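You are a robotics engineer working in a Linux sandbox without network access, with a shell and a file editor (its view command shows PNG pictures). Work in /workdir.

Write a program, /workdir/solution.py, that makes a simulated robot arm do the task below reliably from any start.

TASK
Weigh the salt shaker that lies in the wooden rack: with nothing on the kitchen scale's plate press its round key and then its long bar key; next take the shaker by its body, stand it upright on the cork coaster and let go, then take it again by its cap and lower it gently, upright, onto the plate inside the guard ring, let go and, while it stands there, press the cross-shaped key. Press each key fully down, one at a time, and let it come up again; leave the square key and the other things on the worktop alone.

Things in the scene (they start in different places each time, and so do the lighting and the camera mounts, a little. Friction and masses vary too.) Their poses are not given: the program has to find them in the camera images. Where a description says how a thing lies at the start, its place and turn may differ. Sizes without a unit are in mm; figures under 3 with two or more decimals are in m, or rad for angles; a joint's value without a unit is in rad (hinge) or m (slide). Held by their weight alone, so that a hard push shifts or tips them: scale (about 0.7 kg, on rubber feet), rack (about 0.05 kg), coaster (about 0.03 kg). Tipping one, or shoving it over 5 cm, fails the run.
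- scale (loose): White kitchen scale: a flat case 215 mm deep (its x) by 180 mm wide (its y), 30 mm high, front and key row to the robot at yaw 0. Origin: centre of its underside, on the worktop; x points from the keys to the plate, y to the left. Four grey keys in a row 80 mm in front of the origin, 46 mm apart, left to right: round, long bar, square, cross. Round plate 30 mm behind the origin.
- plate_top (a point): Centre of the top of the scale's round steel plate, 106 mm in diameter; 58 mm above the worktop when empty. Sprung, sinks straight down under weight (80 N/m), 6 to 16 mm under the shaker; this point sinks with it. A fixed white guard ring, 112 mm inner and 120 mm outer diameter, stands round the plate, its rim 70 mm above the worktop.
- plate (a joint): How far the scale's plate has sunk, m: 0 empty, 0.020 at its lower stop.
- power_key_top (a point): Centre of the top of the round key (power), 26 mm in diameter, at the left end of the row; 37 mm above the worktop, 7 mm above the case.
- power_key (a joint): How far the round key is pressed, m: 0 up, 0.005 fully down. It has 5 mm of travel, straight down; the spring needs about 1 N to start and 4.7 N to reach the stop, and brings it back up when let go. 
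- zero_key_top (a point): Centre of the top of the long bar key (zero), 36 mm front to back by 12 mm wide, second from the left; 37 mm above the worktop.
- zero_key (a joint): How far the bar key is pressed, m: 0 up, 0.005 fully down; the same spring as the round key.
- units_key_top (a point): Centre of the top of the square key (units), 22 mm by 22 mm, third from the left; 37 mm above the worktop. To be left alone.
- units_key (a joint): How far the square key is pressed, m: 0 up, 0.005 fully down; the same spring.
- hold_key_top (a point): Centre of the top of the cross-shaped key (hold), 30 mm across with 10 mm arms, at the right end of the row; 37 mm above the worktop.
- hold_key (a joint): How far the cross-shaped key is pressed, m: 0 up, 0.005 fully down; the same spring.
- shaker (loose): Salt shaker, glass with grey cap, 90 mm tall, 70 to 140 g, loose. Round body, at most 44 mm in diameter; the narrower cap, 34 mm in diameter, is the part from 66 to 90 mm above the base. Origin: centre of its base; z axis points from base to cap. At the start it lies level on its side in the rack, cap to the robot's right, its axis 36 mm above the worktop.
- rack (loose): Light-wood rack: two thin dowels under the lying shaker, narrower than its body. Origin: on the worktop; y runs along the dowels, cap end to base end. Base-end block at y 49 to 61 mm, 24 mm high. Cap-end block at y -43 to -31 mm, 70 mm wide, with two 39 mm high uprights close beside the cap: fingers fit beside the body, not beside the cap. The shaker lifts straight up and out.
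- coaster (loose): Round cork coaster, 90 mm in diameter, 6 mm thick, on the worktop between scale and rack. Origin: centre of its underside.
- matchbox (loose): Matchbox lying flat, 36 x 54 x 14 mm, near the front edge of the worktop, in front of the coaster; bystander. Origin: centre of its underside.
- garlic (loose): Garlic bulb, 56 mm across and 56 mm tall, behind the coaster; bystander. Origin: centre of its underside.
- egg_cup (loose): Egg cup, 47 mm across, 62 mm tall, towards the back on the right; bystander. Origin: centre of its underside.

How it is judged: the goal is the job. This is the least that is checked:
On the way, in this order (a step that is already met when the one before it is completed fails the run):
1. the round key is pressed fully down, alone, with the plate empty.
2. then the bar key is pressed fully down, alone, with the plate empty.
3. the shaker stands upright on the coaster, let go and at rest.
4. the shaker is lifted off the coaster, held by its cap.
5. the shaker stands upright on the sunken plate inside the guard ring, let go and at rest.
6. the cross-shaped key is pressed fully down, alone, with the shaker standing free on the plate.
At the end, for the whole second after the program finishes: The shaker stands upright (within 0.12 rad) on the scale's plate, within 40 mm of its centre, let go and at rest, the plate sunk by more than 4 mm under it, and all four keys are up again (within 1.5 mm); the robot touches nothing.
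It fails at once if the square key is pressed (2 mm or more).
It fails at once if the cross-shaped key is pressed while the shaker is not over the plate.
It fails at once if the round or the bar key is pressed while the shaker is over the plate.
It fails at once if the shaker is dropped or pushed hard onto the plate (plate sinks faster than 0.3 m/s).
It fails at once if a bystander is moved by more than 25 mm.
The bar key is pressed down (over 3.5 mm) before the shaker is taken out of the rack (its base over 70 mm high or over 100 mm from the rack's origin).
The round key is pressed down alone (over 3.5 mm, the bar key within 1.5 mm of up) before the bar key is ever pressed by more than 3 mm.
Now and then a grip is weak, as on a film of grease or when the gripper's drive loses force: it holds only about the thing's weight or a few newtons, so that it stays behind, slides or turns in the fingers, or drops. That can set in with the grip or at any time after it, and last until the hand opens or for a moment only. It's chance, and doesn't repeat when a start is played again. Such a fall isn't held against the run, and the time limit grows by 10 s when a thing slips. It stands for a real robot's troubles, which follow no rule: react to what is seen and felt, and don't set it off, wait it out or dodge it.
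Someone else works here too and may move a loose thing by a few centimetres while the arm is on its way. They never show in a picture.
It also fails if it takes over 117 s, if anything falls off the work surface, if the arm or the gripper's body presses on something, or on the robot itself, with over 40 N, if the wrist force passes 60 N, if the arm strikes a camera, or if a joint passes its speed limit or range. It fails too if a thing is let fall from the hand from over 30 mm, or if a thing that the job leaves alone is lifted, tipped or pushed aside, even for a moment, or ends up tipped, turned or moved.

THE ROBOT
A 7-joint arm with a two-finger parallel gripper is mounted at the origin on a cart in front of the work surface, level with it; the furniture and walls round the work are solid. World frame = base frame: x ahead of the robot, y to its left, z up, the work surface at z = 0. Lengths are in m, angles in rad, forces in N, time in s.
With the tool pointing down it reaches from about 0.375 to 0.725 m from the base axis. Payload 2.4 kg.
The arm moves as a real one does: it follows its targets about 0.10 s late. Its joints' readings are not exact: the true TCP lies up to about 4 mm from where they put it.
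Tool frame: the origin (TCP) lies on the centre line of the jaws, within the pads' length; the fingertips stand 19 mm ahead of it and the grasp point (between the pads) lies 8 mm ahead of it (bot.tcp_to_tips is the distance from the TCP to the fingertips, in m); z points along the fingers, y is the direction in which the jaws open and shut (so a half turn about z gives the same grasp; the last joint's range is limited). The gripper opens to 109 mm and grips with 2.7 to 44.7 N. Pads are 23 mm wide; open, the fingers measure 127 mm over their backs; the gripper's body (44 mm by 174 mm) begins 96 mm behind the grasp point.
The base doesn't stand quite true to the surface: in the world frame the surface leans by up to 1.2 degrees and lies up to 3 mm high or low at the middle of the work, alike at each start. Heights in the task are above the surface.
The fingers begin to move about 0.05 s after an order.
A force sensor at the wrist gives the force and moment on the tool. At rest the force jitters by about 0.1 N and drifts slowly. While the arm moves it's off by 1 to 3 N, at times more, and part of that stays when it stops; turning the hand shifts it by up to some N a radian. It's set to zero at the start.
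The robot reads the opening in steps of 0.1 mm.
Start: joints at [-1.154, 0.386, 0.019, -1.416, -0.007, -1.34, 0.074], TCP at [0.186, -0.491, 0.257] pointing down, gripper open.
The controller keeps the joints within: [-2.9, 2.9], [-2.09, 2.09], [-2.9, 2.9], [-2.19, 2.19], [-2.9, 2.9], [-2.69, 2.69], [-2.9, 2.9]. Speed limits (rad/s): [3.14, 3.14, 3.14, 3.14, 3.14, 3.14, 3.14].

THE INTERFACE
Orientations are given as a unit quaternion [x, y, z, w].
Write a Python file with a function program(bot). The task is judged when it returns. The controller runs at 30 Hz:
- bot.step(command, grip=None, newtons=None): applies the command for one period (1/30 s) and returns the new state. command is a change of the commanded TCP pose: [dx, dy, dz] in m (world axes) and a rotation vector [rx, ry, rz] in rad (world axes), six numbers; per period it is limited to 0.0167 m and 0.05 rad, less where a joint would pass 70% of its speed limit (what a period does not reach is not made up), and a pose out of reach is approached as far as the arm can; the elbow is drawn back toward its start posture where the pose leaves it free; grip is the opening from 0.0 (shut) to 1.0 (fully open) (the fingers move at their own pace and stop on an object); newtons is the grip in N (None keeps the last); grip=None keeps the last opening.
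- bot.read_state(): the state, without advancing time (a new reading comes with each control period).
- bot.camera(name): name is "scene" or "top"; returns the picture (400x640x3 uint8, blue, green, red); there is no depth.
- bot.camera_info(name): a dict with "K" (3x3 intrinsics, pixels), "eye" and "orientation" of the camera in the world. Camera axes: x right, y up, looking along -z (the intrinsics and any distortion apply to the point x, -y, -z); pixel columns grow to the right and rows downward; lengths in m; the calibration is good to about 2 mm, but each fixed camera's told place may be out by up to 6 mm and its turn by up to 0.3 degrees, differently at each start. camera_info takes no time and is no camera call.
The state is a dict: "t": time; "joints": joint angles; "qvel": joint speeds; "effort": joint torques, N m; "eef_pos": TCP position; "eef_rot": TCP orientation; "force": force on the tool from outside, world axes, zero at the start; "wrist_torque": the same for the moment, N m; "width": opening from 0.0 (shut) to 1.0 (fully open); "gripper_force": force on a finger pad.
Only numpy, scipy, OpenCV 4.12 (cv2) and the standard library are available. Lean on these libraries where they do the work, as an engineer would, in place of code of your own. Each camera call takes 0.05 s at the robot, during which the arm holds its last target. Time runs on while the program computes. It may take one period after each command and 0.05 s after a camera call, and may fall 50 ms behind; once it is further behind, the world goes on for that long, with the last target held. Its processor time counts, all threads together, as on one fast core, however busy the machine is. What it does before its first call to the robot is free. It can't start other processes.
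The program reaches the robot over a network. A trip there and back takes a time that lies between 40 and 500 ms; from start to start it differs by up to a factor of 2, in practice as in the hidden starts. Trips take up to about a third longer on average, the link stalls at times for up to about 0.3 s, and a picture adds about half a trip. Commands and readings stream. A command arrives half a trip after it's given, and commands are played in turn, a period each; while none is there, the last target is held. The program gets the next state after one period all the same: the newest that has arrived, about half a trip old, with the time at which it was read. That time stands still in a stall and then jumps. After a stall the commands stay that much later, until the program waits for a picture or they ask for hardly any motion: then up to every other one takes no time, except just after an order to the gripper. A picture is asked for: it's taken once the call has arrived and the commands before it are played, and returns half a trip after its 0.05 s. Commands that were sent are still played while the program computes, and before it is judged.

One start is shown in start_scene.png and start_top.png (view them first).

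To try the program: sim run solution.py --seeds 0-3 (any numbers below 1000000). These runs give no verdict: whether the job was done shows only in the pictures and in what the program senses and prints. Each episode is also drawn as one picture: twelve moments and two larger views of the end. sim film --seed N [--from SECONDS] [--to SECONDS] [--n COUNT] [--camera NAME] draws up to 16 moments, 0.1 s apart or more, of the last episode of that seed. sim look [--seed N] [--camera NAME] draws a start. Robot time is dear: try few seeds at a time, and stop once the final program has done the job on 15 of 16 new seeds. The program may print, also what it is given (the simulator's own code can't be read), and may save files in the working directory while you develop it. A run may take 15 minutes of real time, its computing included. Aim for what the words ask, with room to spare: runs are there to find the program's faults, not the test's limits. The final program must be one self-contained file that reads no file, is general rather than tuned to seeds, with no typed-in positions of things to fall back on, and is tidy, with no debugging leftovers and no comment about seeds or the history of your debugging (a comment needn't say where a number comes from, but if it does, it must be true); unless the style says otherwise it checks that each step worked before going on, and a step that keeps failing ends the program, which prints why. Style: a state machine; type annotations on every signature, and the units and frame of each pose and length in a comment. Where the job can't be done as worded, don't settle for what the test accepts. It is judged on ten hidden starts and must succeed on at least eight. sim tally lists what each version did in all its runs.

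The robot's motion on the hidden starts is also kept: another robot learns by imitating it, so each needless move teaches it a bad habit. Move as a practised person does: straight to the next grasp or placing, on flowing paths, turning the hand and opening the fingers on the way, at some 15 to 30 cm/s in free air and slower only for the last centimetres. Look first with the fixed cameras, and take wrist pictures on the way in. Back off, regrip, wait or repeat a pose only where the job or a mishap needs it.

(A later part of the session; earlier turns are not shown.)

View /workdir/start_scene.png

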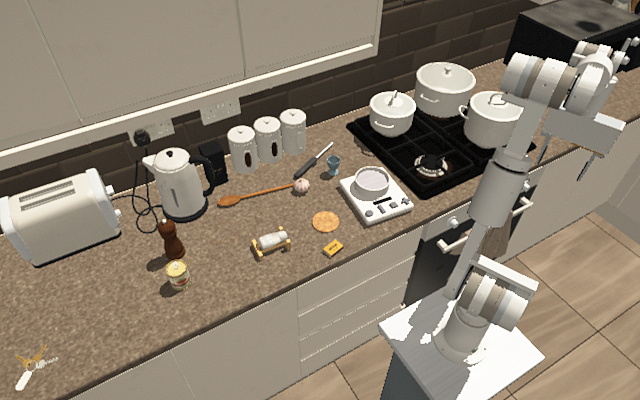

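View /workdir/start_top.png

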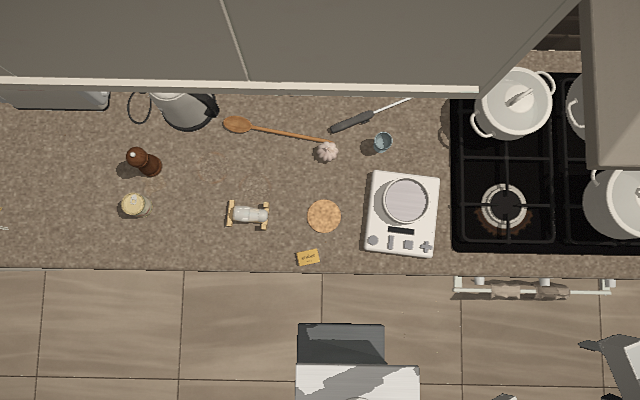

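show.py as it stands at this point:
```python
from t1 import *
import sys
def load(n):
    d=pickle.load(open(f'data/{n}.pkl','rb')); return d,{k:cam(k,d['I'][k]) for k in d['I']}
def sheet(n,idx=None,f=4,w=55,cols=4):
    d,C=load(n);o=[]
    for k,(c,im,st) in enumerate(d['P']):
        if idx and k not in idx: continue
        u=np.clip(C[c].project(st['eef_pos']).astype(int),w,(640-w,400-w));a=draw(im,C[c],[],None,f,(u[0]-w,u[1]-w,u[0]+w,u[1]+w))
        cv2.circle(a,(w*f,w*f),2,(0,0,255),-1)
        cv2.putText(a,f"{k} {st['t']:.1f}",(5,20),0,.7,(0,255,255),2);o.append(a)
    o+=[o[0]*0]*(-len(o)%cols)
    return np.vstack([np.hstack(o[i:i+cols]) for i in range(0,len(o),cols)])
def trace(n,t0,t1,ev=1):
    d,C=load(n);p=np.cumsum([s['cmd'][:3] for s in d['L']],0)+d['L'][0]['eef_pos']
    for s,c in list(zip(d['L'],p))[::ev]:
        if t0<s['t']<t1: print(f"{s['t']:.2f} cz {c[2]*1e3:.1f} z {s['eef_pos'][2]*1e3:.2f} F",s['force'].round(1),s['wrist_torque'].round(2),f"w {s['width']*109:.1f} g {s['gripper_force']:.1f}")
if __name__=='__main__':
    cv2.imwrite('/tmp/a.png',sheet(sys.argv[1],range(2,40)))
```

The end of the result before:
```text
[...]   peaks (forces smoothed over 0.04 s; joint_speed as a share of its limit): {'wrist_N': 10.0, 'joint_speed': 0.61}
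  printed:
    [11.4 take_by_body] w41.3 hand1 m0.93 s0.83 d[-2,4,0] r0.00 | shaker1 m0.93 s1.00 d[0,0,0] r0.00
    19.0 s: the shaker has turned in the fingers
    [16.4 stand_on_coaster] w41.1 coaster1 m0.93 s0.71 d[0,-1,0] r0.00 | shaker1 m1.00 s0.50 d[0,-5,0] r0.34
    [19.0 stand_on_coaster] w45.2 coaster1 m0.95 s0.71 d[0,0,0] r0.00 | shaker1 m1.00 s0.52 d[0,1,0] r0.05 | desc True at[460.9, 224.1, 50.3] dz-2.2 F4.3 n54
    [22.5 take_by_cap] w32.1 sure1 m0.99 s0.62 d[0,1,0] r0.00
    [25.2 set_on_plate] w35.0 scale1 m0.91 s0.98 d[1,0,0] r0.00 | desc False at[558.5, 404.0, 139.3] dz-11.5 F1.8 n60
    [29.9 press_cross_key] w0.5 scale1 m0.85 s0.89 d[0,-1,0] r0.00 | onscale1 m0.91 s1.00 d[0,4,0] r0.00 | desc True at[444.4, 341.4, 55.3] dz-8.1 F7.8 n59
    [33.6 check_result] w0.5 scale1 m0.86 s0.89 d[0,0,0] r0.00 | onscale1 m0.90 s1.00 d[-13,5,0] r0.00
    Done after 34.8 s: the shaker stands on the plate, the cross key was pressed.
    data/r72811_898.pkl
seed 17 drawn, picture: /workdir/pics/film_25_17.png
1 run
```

```bash
cd /workdir; python3 - <<'E'
from show import *
trace('r04695_1371',37.9,39.0);print();trace('r43665_1075',27.7,28.9);print();trace('r63813_2145',13.4,16.4,3)
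d,C=load('r63813_2145')
ks=[i for i,p in enumerate(d['P']) if i>2 and p[2]['eef_pos'][1]<-.38][:4]
o=[]
for k in ks:
    c,im,st=d['P'][k];u=C[c].project(np.array([.55,-.1,.05])).astype(int);o.append(draw(im,C[c],[],None,4,(u[0]-55,u[1]-55,u[0]+56,u[1]+56)))
cv2.imwrite('/tmp/a.png',np.hstack(o))
E
sim tally
```

View /tmp/a.png

```text
37.92 cz 92.0 z 93.74 F [ 0.   0.4 -0.2] [-0.   -0.01 -0.  ] w 52.5 g 0.0
37.96 cz 92.0 z 93.75 F [0.3 0.6 0. ] [ 0.   -0.01  0.  ] w 47.7 g 0.0
37.98 cz 92.0 z 93.76 F [ 0.1  0.7 -0.2] [ 0.   -0.02 -0.01] w 45.2 g 0.0
38.01 cz 92.0 z 93.71 F [ 0.2  0.4 -0.1] [-0.   -0.01 -0.01] w 40.3 g 0.0
38.04 cz 92.0 z 93.64 F [-0.1  0.4  0.2] [-0.   -0.04 -0.01] w 35.5 g 0.2
38.09 cz 92.0 z 93.55 F [0.2 0.1 1.2] [-0.02 -0.05 -0.01] w 31.8 g 25.0
38.12 cz 92.0 z 93.54 F [0.6 0.3 1.2] [-0.01 -0.05 -0.01] w 31.8 g 25.0
38.15 cz 92.0 z 93.53 F [0.5 0.5 1.2] [-0.01 -0.05 -0.02] w 31.8 g 25.0
38.17 cz 92.2 z 93.53 F [0.9 0.5 1.3] [-0.   -0.07 -0.01] w 31.8 g 25.0
38.21 cz 92.7 z 93.53 F [0.6 0.3 1.5] [ 0.   -0.08 -0.  ] w 31.8 g 25.0
38.25 cz 93.5 z 93.56 F [1.3 0.3 1.4] [-0.04 -0.17 -0.01] w 31.8 g 14.0
38.29 cz 95.0 z 93.56 F [1.  0.1 1.3] [-0.04 -0.14  0.01] w 32.1 g 6.6
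38.32 cz 97.1 z 93.52 F [0.7 0.3 1.3] [-0.03 -0.12 -0.  ] w 32.1 g 5.9
38.35 cz 100.0 z 93.43 F [0.9 0.4 1.4] [-0.02 -0.14 -0.  ] w 32.1 g 5.7
38.39 cz 103.5 z 93.35 F [0.9 0.3 1. ] [-0.03 -0.12 -0.01] w 32.1 g 5.6
38.42 cz 107.7 z 93.32 F [ 0.7 -0.1  1. ] [-0.03 -0.14 -0.01] w 32.2 g 5.6
38.44 cz 112.2 z 93.30 F [1.  0.1 1.2] [-0.02 -0.12 -0.01] w 32.2 g 5.6
38.49 cz 117.0 z 93.30 F [0.7 0.  1. ] [-0.03 -0.14 -0.01] w 32.2 g 5.6
38.52 cz 122.0 z 93.36 F [0.9 0.3 0.5] [-0.01 -0.14 -0.  ] w 32.2 g 5.6
38.56 cz 127.0 z 93.48 F [1.  0.2 0.4] [ 0.   -0.12 -0.  ] w 32.2 g 5.6
38.59 cz 132.0 z 93.69 F [ 1.   0.5 -0.3] [-0.01 -0.1  -0.02] w 32.2 g 5.6
38.62 cz 137.0 z 94.14 F [ 0.9  0.5 -0. ] [-0.   -0.13 -0.01] w 32.1 g 5.6
38.66 cz 142.0 z 95.28 F [ 0.8  0.  -0.7] [-0.   -0.1  -0.02] w 32.0 g 5.6
38.69 cz 147.0 z 97.46 F [0.5 0.3 0.1] [-0.01 -0.1  -0.02] w 31.7 g 5.6
38.72 cz 151.9 z 99.73 F [ 0.5 -0.   0.1] [-0.02 -0.1  -0.02] w 31.2 g 5.6
38.75 cz 156.7 z 103.59 F [0.6 0.3 2.8] [-0.01 -0.07 -0.01] w 28.8 g 5.6
38.79 cz 161.1 z 109.46 F [ 1.2 -0.2  1.8] [-0.02 -0.14 -0.02] w 21.5 g 1.2
38.82 cz 165.0 z 112.98 F [ 0.9 -0.  -0.1] [-0.01 -0.03  0.  ] w 14.2 g 0.0
38.85 cz 168.2 z 117.59 F [ 0.5  0.  -0.3] [ 0.01  0.   -0.02] w 7.0 g 0.0
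38.89 cz 170.5 z 123.65 F [ 0.6 -0.3  0.1] [-0.01 -0.01 -0.01] w 2.9 g 0.0
38.92 cz 172.1 z 127.39 F [ 0.8  0.1 -0.3] [-0.01 -0.   -0.01] w 1.7 g 0.0
38.94 cz 172.9 z 131.15 F [0.6 0.2 0.2] [ 0.01  0.01 -0.01] w 1.0 g 0.0
38.99 cz 172.9 z 138.69 F [ 0.7  0.2 -0.4] [-0.   -0.02 -0.01] w 0.5 g 0.0

27.71 cz 92.7 z 93.85 F [-0.5 -0.1  0.4] [0.01 0.01 0.03] w 65.0 g 0.0
27.75 cz 92.7 z 93.86 F [-0.2 -0.2  0.2] [-0.01  0.03  0.01] w 59.5 g 0.0
27.79 cz 92.7 z 93.86 F [-0.1 -0.3  0.2] [0.01 0.02 0.01] w 53.7 g 0.0
27.82 cz 92.7 z 93.86 F [-0.3 -0.1  0.3] [0.01 0.02 0.01] w 48.8 g 0.0
27.86 cz 92.7 z 93.86 F [-0.3 -0.1  0.2] [0.01 0.02 0.01] w 44.0 g 0.0
27.89 cz 92.7 z 93.87 F [-0.3 -0.2  0.3] [0.   0.03 0.  ] w 39.1 g 0.0
27.90 cz 92.7 z 93.87 F [-0.2 -0.1  0.3] [0.   0.01 0.  ] w 37.9 g 0.0
27.93 cz 92.7 z 93.91 F [0.8 0.1 0.4] [ 0.02 -0.02  0.02] w 33.1 g 2.3
27.95 cz 92.7 z 93.89 F [-0.4 -0.2  0.5] [ 0.01 -0.04  0.01] w 32.2 g 25.1
27.98 cz 92.7 z 93.89 F [0.  0.  0.5] [-0.   -0.03 -0.  ] w 32.1 g 25.0
28.04 cz 92.7 z 93.90 F [ 0.1 -0.1  0.5] [-0.01 -0.04  0.01] w 32.1 g 25.0
28.08 cz 92.9 z 93.90 F [ 0.  -0.2  0.6] [-0.01 -0.04  0.01] w 32.1 g 25.0
28.11 cz 93.3 z 93.90 F [-0.  -0.2  0.3] [-0.01 -0.05  0.01] w 32.1 g 25.0
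28.14 cz 94.2 z 93.93 F [ 0.4 -0.1  1.5] [-0.03 -0.13  0.03] w 31.7 g 18.9
28.17 cz 95.7 z 93.99 F [-0.1 -0.   1.6] [-0.01 -0.08  0.01] w 31.9 g 8.4
28.22 cz 97.8 z 93.91 F [-0.2 -0.4  1.2] [-0.02 -0.05  0.01] w 32.1 g 5.3
28.25 cz 100.7 z 93.91 F [ 0.  -0.3  1.6] [-0.03 -0.04  0.01] w 32.1 g 5.0
28.28 cz 104.2 z 93.90 F [-0.2 -0.1  1.5] [-0.03 -0.02  0.01] w 32.1 g 5.0
28.32 cz 108.3 z 93.88 F [-0.1 -0.3  1.8] [-0.04 -0.04  0.01] w 32.1 g 5.0
28.36 cz 112.9 z 93.88 F [ 0.  -0.1  1.4] [-0.03 -0.05 -0.01] w 32.1 g 4.9
28.38 cz 117.7 z 93.88 F [ 0.1 -0.1  1.2] [-0.03 -0.07 -0.  ] w 32.1 g 4.9
28.42 cz 122.7 z 93.87 F [ 0.1 -0.4  0.8] [-0.02 -0.09  0.01] w 32.1 g 4.9
28.46 cz 127.7 z 93.89 F [-0.2  0.   1. ] [-0.01 -0.11 -0.01] w 32.2 g 5.0
28.49 cz 132.7 z 94.09 F [-0.2 -0.1  0.3] [ 0.   -0.07  0.  ] w 32.2 g 4.9
28.52 cz 137.7 z 94.60 F [-0.3 -0.1 -0.2] [ 0.01 -0.07  0.01] w 32.1 g 4.9
28.52 cz 142.7 z 94.90 F [-0.3  0.1 -0.3] [ 0.01 -0.07  0.01] w 32.1 g 4.9
28.56 cz 147.7 z 96.82 F [-0.7 -0.2 -0.7] [-0.   -0.04  0.  ] w 31.8 g 4.9
28.62 cz 152.6 z 103.12 F [-0.8 -0.4  1.3] [-0.02 -0.01  0.01] w 29.4 g 5.1
28.66 cz 157.3 z 107.51 F [-0.3 -0.   2.2] [-0.   -0.05  0.01] w 26.0 g 4.8
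28.68 cz 161.6 z 111.09 F [-0.2  0.   0.3] [ 0.01 -0.09  0.02] w 18.7 g 0.0
28.73 cz 165.1 z 117.00 F [-0.4 -0.2 -0.1] [0.01 0.02 0.  ] w 8.2 g 0.0
28.76 cz 167.7 z 121.89 F [-0.4 -0.4  0.1] [-0.02  0.01  0.  ] w 4.0 g 0.0
28.77 cz 169.5 z 124.37 F [-0.6 -0.1  0.3] [-0.01  0.01  0.01] w 2.8 g 0.0
28.80 cz 170.4 z 128.14 F [-0.7  0.1 -0.1] [-0.01  0.01  0.01] w 1.7 g 0.0
28.83 cz 170.4 z 133.17 F [-0.5  0.2 -0.2] [0.   0.02 0.01] w 0.8 g 0.0
28.88 cz 170.4 z 139.46 F [-0.3  0.1 -0.3] [-0.01  0.02  0.02] w 0.5 g 0.0

13.46 cz 38.5 z 40.01 F [-0.2  0.3 -0.1] [-0.46 -0.08  0.01] w 58.4 g 0.0
13.56 cz 38.5 z 40.08 F [ 1.3  0.6 -0.1] [-0.43 -0.2  -0.14] w 44.0 g 0.2
13.68 cz 38.6 z 39.99 F [-0.5  0.1  0.9] [-0.3  -0.01  0.03] w 41.4 g 24.9
13.75 cz 40.1 z 39.98 F [-0.3  0.4  1. ] [-0.27 -0.04  0.  ] w 41.4 g 24.9
13.88 cz 46.5 z 39.96 F [0.2 0.7 1.5] [-0.14 -0.07 -0.05] w 41.4 g 24.9
13.97 cz 58.7 z 39.94 F [0.3 1.1 1.7] [-0.07 -0.11 -0.09] w 41.4 g 24.8
14.07 cz 73.5 z 39.91 F [0.7 1.2 2.1] [-0.02 -0.14 -0.11] w 41.4 g 24.8
14.17 cz 86.8 z 40.07 F [ 0.5  0.7 -0.9] [-0.47 -0.15 -0.06] w 41.4 g 24.9
14.28 cz 94.8 z 46.76 F [ 0.3  0.9 -2.2] [-0.68 -0.11  0.03] w 41.4 g 24.9
14.38 cz 96.8 z 62.23 F [ 0.3  0.6 -1.9] [-0.64 -0.09  0.02] w 41.4 g 24.9
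14.45 cz 96.1 z 72.80 F [-0.4  0.7 -1.2] [-0.6 -0.1  0. ] w 41.4 g 24.9
14.57 cz 95.2 z 89.07 F [-0.7  0.5 -1.9] [-0.55 -0.07  0.  ] w 41.4 g 24.9
14.68 cz 94.4 z 95.22 F [ 0.5 -1.2 -1.6] [-0.67 -0.22 -0.08] w 41.3 g 16.8
14.78 cz 93.5 z 97.16 F [-0.2  0.4 -1.6] [-0.5  -0.07  0.03] w 40.8 g 25.0
14.88 cz 92.6 z 96.74 F [ 0.2 -0.1 -1.1] [-0.45 -0.06 -0.  ] w 40.8 g 25.0
14.96 cz 91.8 z 96.21 F [-0.8 -0.  -1. ] [-0.4  -0.06  0.01] w 40.8 g 25.0
15.08 cz 90.9 z 95.33 F [-0.1  0.2 -0.1] [-0.2   0.08  0.02] w 40.8 g 25.0
15.18 cz 90.0 z 95.39 F [-0.6 -0.6 -0.8] [-0.2   0.02  0.01] w 40.8 g 25.0
15.27 cz 89.2 z 95.99 F [-0.5  1.2 -1.1] [-0.01  0.02  0.  ] w 40.8 g 25.0
15.38 cz 88.3 z 94.92 F [-0.6 -0.2 -1.2] [ 0.02 -0.   -0.  ] w 40.8 g 25.0
15.44 cz 87.5 z 94.12 F [-0.2  0.3 -1.1] [ 0.07  0.03 -0.01] w 40.8 g 25.0
15.57 cz 86.6 z 92.42 F [-0.3 -0.4 -1. ] [ 0.21  0.01 -0.01] w 40.8 g 24.9
15.68 cz 86.0 z 90.90 F [ 0.   0.2 -1.4] [ 0.33  0.   -0.  ] w 40.8 g 24.9
15.78 cz 85.8 z 89.36 F [-0.1  0.9 -1.6] [0.41 0.01 0.02] w 40.8 g 24.9
15.88 cz 85.7 z 88.03 F [-0.1  0.6 -1.7] [0.49 0.01 0.02] w 40.8 g 24.9
15.97 cz 85.7 z 86.55 F [-0.6  0.7 -1.6] [0.55 0.02 0.01] w 40.8 g 24.9
16.06 cz 85.7 z 85.27 F [-0.8  0.1 -1.8] [ 0.63  0.01 -0.04] w 40.8 g 24.9
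versions 1-4: 10 runs
version 5, dev_28371.py: 4 runs, on seeds 6-9; peak wrist force 20 N, highest fall 0 mm, largest shift of a thing to be left alone 1 mm
version 6, dev_14892.py: 1 runs, on seeds 10; peak wrist force 16 N, highest fall 16 mm, largest shift of a thing to be left alone 3 mm
version 7, dev_19868.py: 1 runs, on seeds 11; peak wrist force 23 N, highest fall 64 mm, largest shift of a thing to be left alone 1 mm
version 8, dev_14385.py: 1 runs, on seeds 12; peak wrist force 19 N, highest fall 3 mm, largest shift of a thing to be left alone 0 mm
version 9, dev_13393.py: 1 runs, on seeds 13; peak wrist force 23 N, highest fall 0 mm, largest shift of a thing to be left alone 2 mm
version 10, dev_26592.py: 1 runs, on seeds 15; peak wrist force 41 N, highest fall 0 mm, largest shift of a thing to be left alone 35 mm
version 11, dev_27079.py: 1 runs, on seeds 14; peak wrist force 16 N, highest fall 21 mm, largest shift of a thing to be left alone 4 mm
version 12, dev_8263.py: 1 runs, on seeds 16; peak wrist force 12 N, highest fall 0 mm, largest shift of a thing to be left alone 2 mm
version 13, dev_19118.py: 1 runs, on seeds 17; peak wrist force 10 N, highest fall 0 mm, largest shift of a thing to be left alone 1 mm
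version 14, dev_2255.py: 1 runs, on seeds 15; peak wrist force 16 N, highest fall 0 mm, largest shift of a thing to be left alone 3 mm
version 15, dev_665.py: 1 runs, on seeds 13; peak wrist force 16 N, highest fall 0 mm, largest shift of a thing to be left alone 2 mm
version 16, dev_25246.py: 1 runs, on seeds 14; peak wrist force 14 N, highest fall 22 mm, largest shift of a thing to be left alone 4 mm
The program as it stands hasn't run.
```

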